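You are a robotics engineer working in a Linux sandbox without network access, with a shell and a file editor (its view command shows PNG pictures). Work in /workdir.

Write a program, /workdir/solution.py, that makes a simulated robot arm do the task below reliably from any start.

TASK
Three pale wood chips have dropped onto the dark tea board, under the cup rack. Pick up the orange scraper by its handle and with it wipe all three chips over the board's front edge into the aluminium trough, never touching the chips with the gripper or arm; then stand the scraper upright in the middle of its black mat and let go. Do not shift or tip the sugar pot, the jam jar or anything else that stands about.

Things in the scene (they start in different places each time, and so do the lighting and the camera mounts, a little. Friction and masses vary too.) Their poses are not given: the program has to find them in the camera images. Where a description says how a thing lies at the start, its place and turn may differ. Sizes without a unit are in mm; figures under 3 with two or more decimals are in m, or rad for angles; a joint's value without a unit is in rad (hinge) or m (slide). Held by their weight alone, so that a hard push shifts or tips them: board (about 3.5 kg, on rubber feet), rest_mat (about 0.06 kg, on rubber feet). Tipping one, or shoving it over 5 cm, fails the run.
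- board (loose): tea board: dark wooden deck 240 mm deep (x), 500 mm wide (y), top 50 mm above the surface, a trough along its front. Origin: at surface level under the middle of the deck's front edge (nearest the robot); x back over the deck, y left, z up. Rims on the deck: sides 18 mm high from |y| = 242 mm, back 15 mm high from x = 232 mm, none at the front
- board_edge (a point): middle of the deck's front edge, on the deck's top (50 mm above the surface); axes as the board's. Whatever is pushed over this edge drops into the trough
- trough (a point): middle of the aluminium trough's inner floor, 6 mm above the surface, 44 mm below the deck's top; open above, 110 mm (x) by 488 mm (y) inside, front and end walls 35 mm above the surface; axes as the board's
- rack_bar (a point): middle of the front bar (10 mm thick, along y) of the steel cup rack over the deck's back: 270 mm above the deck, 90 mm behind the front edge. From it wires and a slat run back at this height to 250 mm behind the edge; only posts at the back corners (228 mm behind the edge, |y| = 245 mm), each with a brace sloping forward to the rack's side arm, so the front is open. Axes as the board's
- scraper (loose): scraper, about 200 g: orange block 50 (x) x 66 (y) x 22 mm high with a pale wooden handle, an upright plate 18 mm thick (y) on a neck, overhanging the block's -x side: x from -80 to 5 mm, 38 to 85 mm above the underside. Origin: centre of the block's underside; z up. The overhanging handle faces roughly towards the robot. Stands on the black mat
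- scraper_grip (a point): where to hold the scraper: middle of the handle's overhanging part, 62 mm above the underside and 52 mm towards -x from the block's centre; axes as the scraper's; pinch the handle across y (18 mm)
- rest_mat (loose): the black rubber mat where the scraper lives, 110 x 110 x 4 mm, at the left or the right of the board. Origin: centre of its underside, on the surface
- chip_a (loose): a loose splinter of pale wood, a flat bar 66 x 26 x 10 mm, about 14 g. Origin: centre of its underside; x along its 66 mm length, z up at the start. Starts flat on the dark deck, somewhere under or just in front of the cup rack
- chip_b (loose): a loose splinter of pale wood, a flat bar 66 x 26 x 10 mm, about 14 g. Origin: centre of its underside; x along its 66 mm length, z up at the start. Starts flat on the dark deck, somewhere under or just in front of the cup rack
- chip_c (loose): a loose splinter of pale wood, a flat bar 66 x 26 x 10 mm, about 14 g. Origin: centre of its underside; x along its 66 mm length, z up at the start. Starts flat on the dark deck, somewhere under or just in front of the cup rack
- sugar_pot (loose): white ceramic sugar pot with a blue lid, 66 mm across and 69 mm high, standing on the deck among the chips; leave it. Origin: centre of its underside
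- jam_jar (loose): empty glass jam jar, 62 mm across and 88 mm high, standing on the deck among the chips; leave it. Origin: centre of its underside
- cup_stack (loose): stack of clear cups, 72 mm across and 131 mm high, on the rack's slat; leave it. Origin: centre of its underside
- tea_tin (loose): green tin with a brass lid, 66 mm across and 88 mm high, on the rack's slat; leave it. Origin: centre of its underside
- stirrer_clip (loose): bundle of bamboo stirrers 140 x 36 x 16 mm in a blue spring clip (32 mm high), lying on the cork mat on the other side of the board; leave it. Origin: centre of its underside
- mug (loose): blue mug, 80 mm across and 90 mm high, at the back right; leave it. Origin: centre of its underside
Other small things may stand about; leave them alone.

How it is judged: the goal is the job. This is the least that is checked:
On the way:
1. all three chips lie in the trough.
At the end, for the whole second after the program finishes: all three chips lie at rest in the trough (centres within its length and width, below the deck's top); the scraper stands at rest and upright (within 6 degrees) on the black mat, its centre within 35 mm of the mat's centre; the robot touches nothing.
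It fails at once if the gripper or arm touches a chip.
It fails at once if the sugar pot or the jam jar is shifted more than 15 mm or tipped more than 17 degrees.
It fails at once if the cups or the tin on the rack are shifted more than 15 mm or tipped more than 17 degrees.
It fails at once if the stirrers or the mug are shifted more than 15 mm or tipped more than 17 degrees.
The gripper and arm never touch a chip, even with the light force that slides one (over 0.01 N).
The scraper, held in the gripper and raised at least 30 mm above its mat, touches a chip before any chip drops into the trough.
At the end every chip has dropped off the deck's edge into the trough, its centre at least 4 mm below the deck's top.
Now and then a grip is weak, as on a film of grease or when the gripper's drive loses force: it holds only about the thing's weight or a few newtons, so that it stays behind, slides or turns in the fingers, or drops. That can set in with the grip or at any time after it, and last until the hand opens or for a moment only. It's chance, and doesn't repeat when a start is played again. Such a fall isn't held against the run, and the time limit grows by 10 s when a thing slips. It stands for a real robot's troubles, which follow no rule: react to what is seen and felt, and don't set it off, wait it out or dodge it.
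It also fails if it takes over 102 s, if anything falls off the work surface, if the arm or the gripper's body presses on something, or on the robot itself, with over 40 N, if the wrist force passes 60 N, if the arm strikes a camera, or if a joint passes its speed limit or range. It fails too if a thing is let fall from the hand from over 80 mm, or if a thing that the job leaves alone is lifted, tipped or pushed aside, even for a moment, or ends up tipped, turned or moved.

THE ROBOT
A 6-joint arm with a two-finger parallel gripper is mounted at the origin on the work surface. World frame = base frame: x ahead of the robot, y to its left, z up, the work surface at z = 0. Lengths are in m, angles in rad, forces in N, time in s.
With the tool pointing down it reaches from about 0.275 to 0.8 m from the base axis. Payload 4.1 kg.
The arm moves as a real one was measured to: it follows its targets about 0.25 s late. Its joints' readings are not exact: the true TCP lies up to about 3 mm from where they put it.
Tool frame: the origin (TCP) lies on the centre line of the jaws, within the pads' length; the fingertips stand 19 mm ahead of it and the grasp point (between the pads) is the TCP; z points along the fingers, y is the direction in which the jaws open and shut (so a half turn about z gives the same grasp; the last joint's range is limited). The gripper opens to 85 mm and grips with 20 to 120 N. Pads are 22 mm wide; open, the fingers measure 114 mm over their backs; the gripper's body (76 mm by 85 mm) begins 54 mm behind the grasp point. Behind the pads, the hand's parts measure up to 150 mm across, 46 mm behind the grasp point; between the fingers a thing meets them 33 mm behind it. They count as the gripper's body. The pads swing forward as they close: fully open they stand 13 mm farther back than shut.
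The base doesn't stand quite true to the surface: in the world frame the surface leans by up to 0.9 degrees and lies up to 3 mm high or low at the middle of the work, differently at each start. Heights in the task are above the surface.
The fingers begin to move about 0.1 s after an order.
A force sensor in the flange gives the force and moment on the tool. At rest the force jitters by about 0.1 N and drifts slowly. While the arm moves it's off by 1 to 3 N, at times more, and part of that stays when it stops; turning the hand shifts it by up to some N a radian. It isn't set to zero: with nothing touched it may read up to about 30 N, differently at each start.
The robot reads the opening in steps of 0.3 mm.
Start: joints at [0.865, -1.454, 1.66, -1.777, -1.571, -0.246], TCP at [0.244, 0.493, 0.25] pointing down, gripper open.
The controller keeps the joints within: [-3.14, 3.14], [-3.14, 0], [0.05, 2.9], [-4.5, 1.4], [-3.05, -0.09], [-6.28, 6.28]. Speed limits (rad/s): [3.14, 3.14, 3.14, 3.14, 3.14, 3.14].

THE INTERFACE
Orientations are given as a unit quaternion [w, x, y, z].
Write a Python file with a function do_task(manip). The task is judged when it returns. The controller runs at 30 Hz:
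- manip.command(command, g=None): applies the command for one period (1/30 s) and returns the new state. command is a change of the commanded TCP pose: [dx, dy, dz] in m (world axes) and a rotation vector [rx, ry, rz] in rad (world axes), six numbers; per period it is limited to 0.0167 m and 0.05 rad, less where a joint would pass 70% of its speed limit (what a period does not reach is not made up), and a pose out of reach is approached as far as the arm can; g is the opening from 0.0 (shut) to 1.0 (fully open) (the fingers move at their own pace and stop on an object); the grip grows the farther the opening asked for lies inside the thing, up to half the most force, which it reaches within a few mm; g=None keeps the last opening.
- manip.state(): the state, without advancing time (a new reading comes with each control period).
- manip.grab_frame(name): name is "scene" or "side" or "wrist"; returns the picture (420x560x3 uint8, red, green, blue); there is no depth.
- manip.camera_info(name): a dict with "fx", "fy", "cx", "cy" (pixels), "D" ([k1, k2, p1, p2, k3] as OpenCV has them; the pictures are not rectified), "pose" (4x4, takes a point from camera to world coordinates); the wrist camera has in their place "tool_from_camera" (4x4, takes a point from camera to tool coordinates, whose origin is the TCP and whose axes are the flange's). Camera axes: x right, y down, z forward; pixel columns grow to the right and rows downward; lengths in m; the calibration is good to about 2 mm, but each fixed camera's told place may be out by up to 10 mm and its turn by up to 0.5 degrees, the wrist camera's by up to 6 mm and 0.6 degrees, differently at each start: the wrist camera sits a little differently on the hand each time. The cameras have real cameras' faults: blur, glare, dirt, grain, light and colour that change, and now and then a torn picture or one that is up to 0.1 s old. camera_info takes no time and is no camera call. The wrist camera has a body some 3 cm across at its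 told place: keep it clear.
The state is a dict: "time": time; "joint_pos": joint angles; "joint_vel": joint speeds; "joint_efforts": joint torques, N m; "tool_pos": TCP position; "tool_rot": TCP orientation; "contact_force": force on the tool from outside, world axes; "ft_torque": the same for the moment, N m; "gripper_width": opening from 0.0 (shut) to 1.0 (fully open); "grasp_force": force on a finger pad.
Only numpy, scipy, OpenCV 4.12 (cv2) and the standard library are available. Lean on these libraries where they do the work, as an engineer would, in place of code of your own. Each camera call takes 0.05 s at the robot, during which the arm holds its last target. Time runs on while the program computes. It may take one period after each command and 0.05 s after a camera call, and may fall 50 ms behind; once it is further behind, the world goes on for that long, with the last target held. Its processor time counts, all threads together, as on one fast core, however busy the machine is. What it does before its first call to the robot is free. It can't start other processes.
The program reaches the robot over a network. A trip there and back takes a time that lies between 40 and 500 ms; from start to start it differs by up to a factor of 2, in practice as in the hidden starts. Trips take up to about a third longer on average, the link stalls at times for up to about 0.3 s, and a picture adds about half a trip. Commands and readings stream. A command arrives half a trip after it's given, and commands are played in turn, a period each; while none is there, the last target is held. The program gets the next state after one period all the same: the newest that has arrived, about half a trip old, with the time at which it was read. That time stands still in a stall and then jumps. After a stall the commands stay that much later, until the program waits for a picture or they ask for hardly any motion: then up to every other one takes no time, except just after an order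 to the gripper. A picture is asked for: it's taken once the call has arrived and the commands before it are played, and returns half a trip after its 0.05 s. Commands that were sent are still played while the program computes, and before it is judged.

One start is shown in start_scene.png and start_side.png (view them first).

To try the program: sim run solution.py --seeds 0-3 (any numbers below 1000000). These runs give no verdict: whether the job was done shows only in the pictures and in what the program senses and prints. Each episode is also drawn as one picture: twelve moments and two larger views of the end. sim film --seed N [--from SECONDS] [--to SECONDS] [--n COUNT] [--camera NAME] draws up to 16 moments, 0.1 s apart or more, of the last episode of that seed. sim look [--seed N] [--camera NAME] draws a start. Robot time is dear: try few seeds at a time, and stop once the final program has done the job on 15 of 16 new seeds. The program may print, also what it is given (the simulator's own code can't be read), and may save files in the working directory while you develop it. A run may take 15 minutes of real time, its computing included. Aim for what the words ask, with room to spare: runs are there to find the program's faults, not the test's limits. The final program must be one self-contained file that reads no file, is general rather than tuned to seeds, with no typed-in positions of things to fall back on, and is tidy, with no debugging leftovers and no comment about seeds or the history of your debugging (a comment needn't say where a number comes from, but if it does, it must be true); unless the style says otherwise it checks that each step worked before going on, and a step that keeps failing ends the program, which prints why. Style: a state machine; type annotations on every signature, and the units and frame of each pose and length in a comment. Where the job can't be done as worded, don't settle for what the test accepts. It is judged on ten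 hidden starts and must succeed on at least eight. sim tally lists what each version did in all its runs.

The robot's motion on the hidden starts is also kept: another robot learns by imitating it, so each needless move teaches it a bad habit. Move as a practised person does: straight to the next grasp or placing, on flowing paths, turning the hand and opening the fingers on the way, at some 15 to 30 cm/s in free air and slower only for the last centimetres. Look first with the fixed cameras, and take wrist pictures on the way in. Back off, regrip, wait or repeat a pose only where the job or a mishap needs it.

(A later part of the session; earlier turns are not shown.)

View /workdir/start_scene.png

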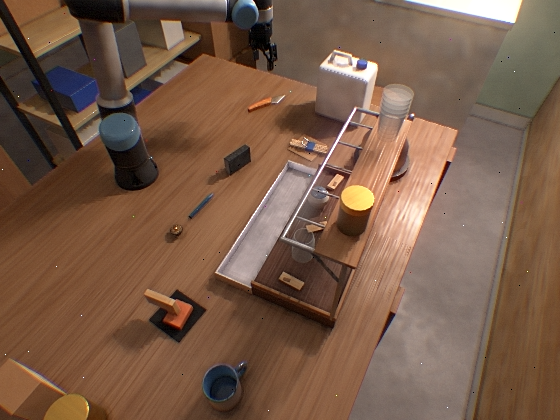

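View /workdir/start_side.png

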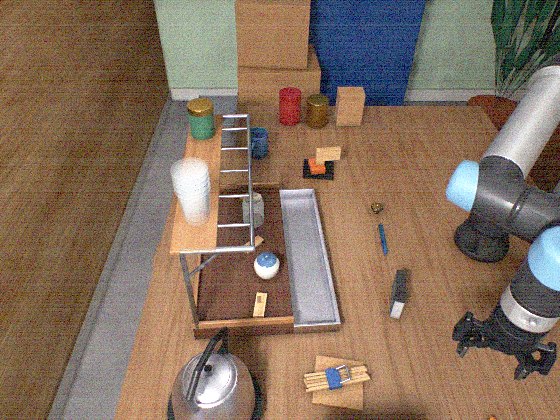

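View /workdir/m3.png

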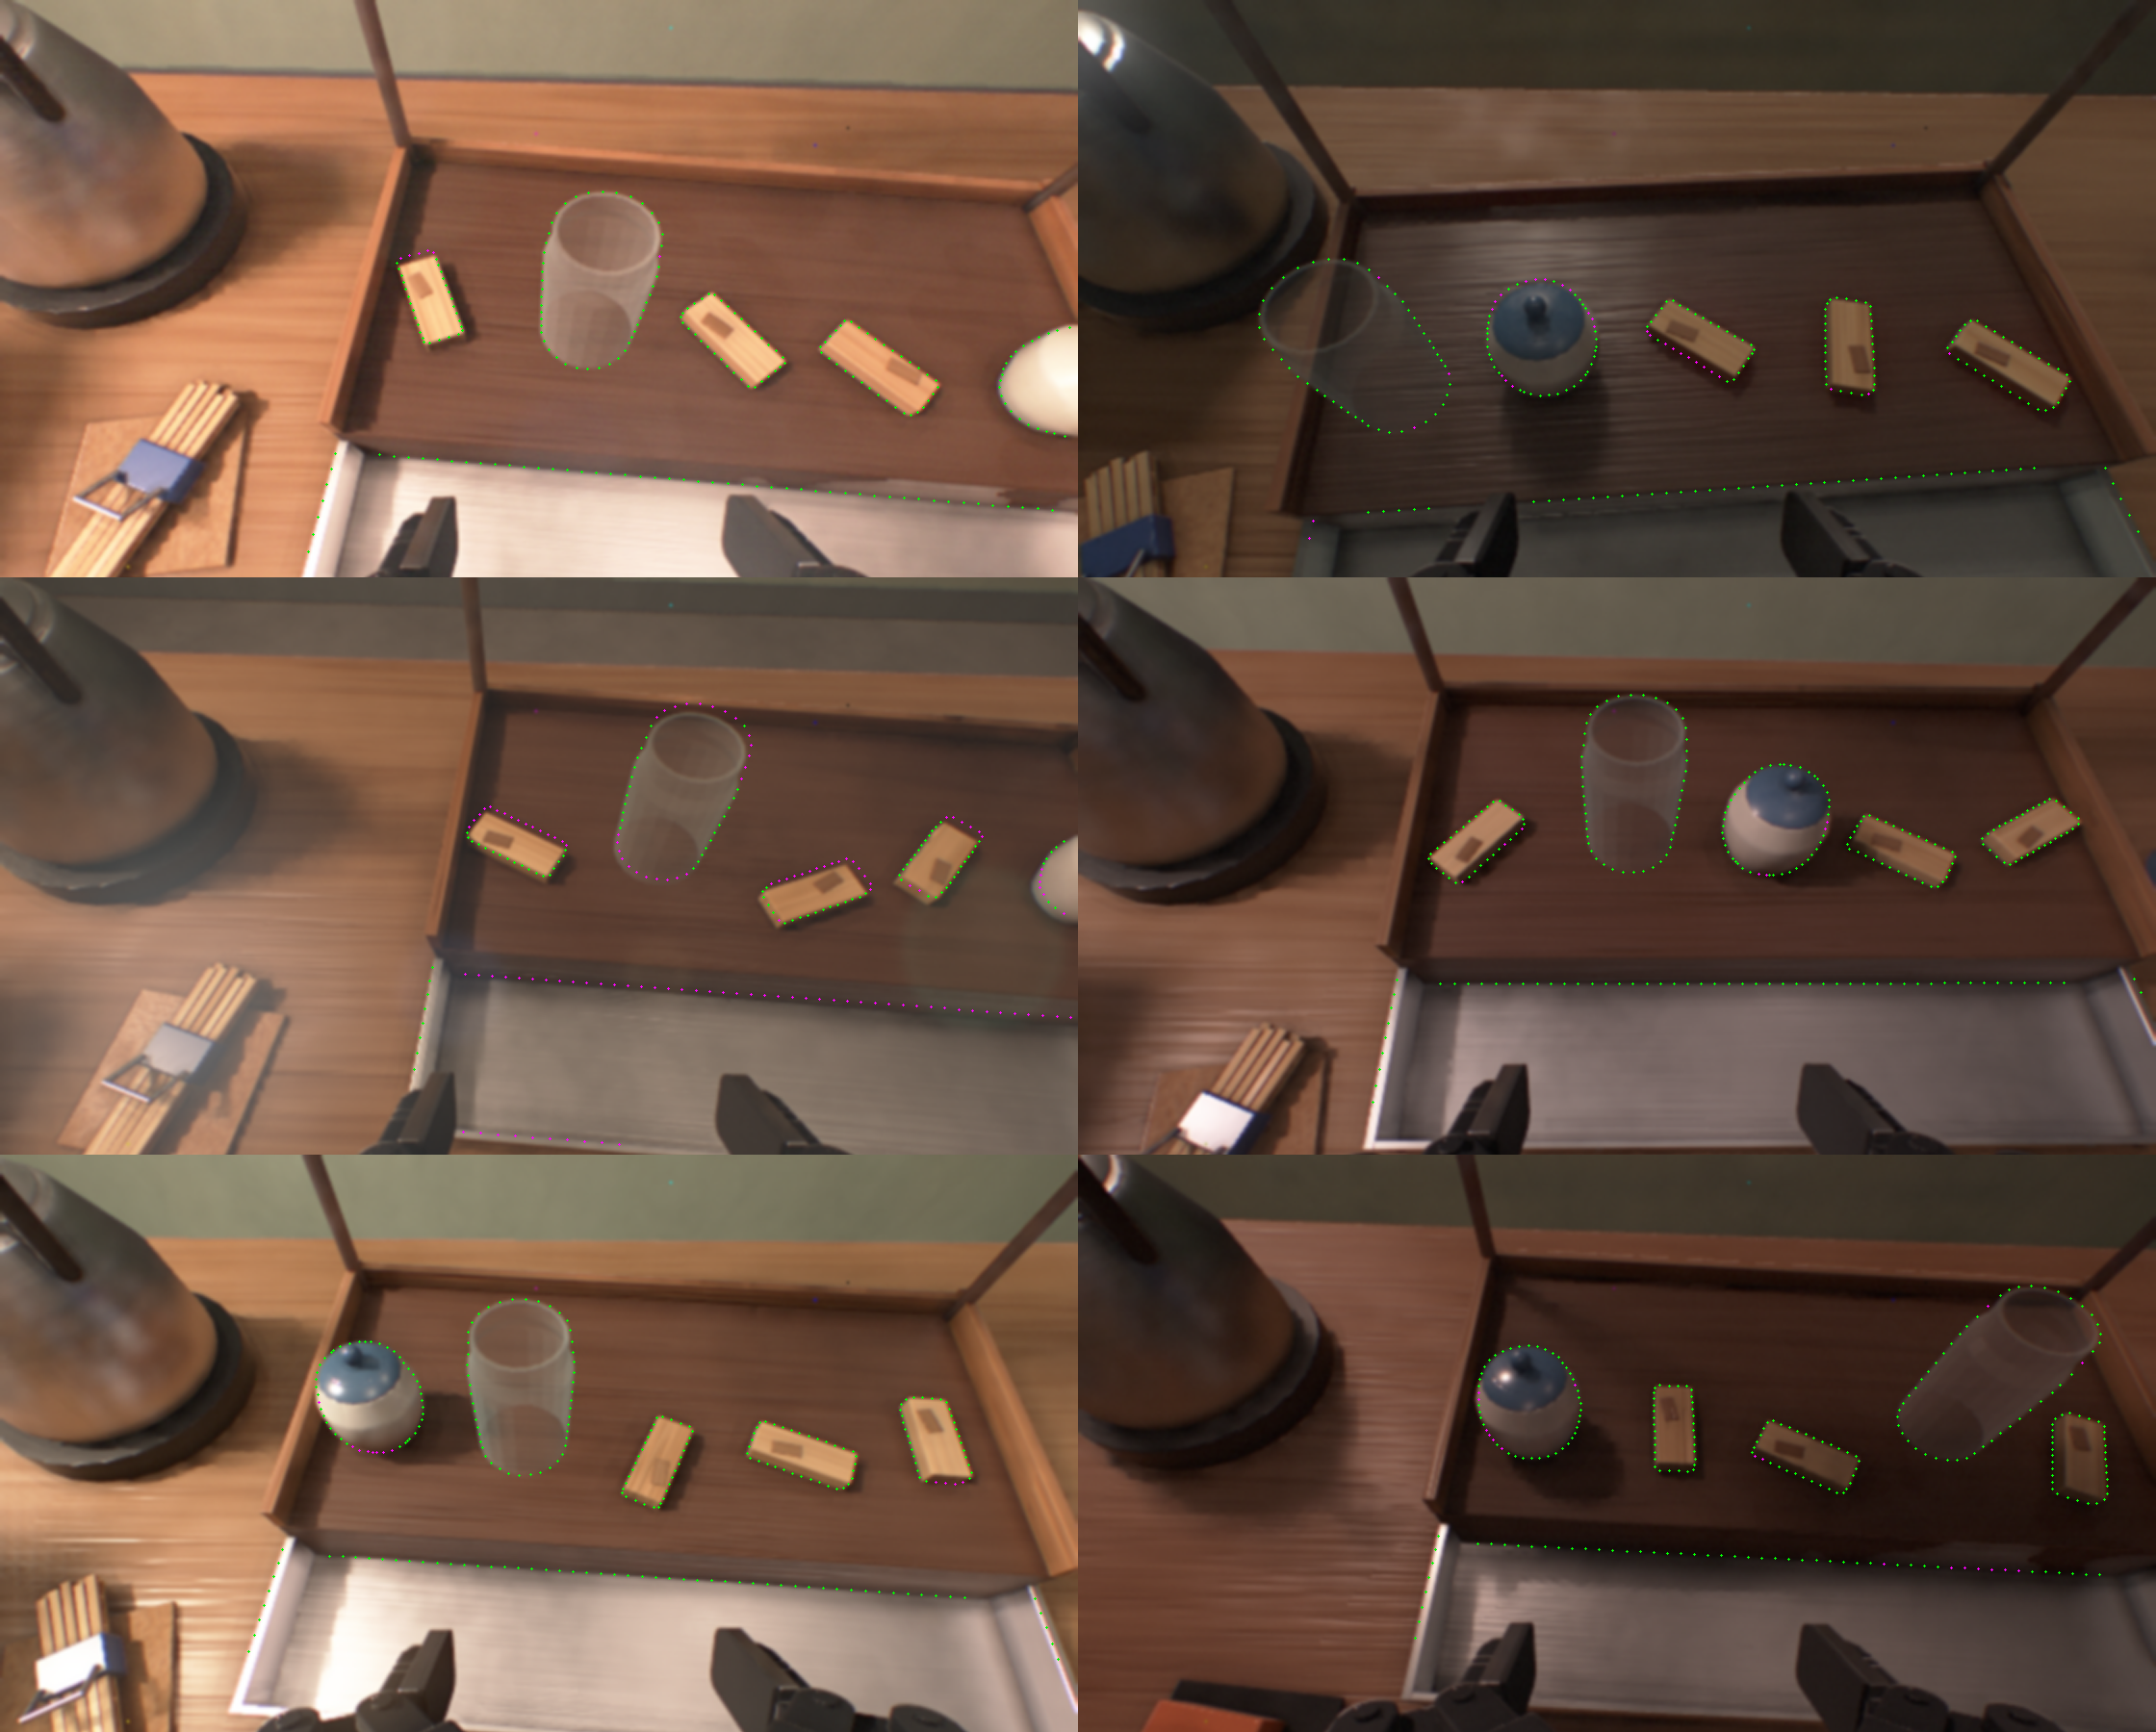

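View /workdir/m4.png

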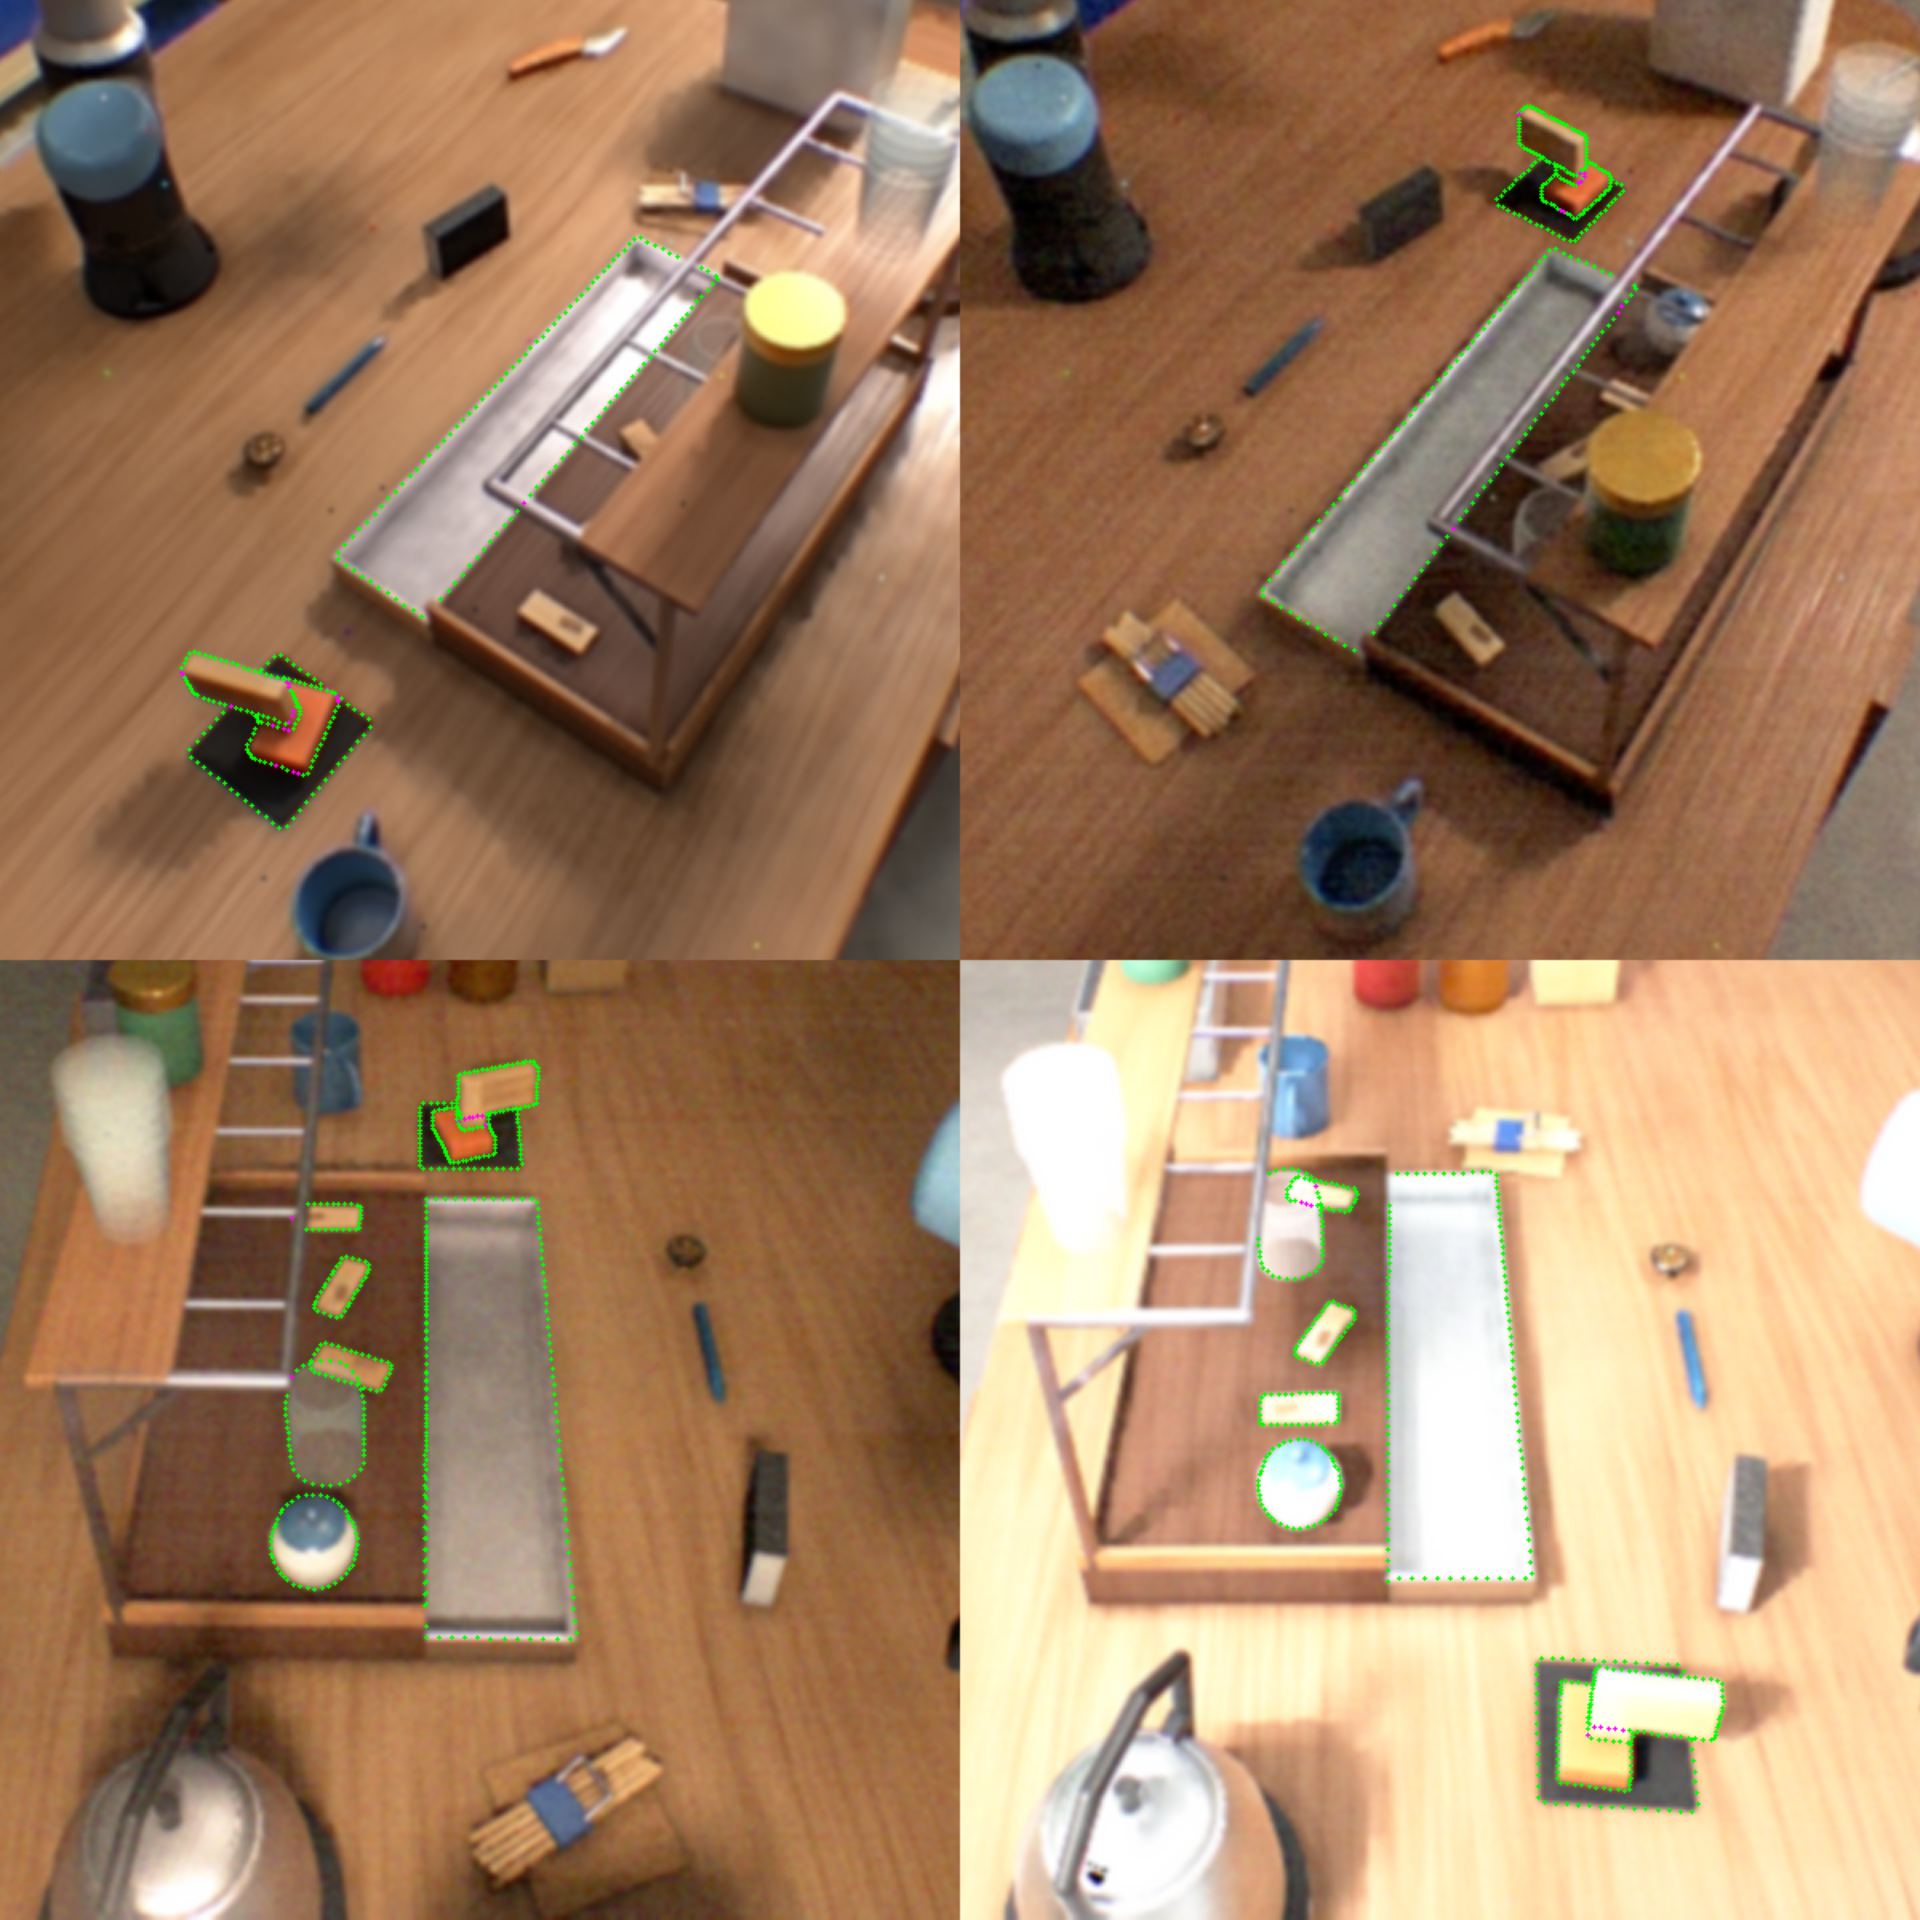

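```bash
cd /workdir; cat > t2.py <<'E'
import pickle,numpy as np
from scipy.optimize import least_squares
from scipy.spatial.transform import Rotation as Ro
np.set_printoptions(precision=4,suppress=True,linewidth=170)
for s in range(12):
    fr,log=pickle.load(open(f'data/a{s}.pkl','rb'))
    log=log[:74];u=np.array([l[0][1] for l in log]);t=np.array([l[1]['time'] for l in log]);y=np.array([l[1]['tool_pos'][1] for l in log])
    t0=fr[2]['state']['time']
    def f(p):
        d,ta,tb=p;tt=np.arange(0,4,.002);x=np.interp(tt,np.arange(1,75)/30,u,left=u[0])
        from scipy.signal import lfilter
        for tau in (ta,tb):
            a=np.exp(-.002/abs(tau));x=lfilter([1-a],[1,-a],x-x[0])+x[0]
        return np.interp(t-t0-d,tt,x)-y
    r=least_squares(f,[.15,.15,.03]);print(s,r.x,np.abs(r.fun).max().round(4),np.diff([f['state']['time'] for f in fr[:3]]), np.diff(t).max().round(2))
def fk(q):
    d=[.1625,0,0,.1333,.0997,.0996];a=[0,-.425,-.3922,0,0,0];al=[np.pi/2,0,0,np.pi/2,-np.pi/2,0];T=np.diag([-1.,-1,1,1]);o=[]
    for i in range(6):
        c,s,ca,sa=np.cos(q[i]),np.sin(q[i]),np.cos(al[i]),np.sin(al[i])
        T=T@np.array([[c,-s*ca,s*sa,a[i]*c],[s,c*ca,-c*sa,a[i]*s],[0,sa,ca,d[i]],[0,0,0,1]]);o.append(T)
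    return o
for f in fr[2:]:
    o=fk(f['state']['joint_pos']);print(f['state']['joint_pos'],o[-1][:3,:3].T@(f['state']['tool_pos']-o[-1][:3,3]),[x[:3,3] for x in o[1:]])
print(o[-1])
E
python3 t2.py
```

```text
0 [0.173  0.1032 0.1033] 0.0003 [0.2166 0.2   ] 0.05
1 [0.1627 0.1267 0.1267] 0.0028 [0.2583 0.275 ] 0.08
2 [0.1535 0.1045 0.1046] 0.0004 [0.1667 0.2167] 0.06
3 [0.1557 0.1035 0.1035] 0.0003 [0.1916 0.1667] 0.05
4 [0.1359 0.1353 0.1353] 0.0046 [0.2  0.25] 0.08
5 [0.131  0.1577 0.09  ] 0.0023 [0.375  0.1916] 0.08
6 [0.4123 0.1044 0.1044] 0.0005 [0.3417 0.3083] 0.24
7 [0.1027 0.1876 0.1877] 0.0136 [0.2    0.2167] 0.16
8 [ 0.1144  0.2768 -0.0001] 0.0094 [0.2167 0.225 ] 0.25
9 [0.1716 0.1039 0.1039] 0.0003 [0.2083 0.1833] 0.06
10 [0.202 0.129 0.129] 0.0074 [0.1917 0.175 ] 0.15
11 [0.1662 0.11   0.11  ] 0.0011 [0.2    0.1917] 0.06
[ 0.8649 -1.4535  1.66   -1.7773 -1.5708 -0.2461] [-0.0007 -0.0003  0.1543] [array([0.0323, 0.0379, 0.5846]), array([0.2813, 0.33  , 0.5042]), array([0.1798, 0.4165, 0.5042]), array([0.2445, 0.4923, 0.5042]), array([0.2445, 0.4923, 0.4046])]
[-0.1125 -1.699   2.5074 -3.0737 -1.4983 -0.0872] [-0.0007 -0.0007  0.1543] [array([-0.054 ,  0.0061,  0.584 ]), array([ 0.2152, -0.0243,  0.3004]), array([0.2301, 0.1081, 0.3004]), array([0.3063, 0.0995, 0.3642]), array([0.3702, 0.0996, 0.2878])]
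[-0.7873 -1.7417  2.494  -2.8576 -1.0983 -0.6555] [-0.0004 -0.0009  0.1546] [array([-0.051 ,  0.0512,  0.5813]), array([ 0.1511, -0.1516,  0.3133]), array([ 0.2455, -0.0576,  0.3133]), array([ 0.3061, -0.1183,  0.3641]), array([ 0.3701, -0.1184,  0.2878])]
[[-0.0002 -0.7662  0.6426  0.3701]
 [-1.      0.0001 -0.0001 -0.1184]
 [ 0.     -0.6426 -0.7662  0.2878]
 [ 0.      0.      0.      1.    ]]
```

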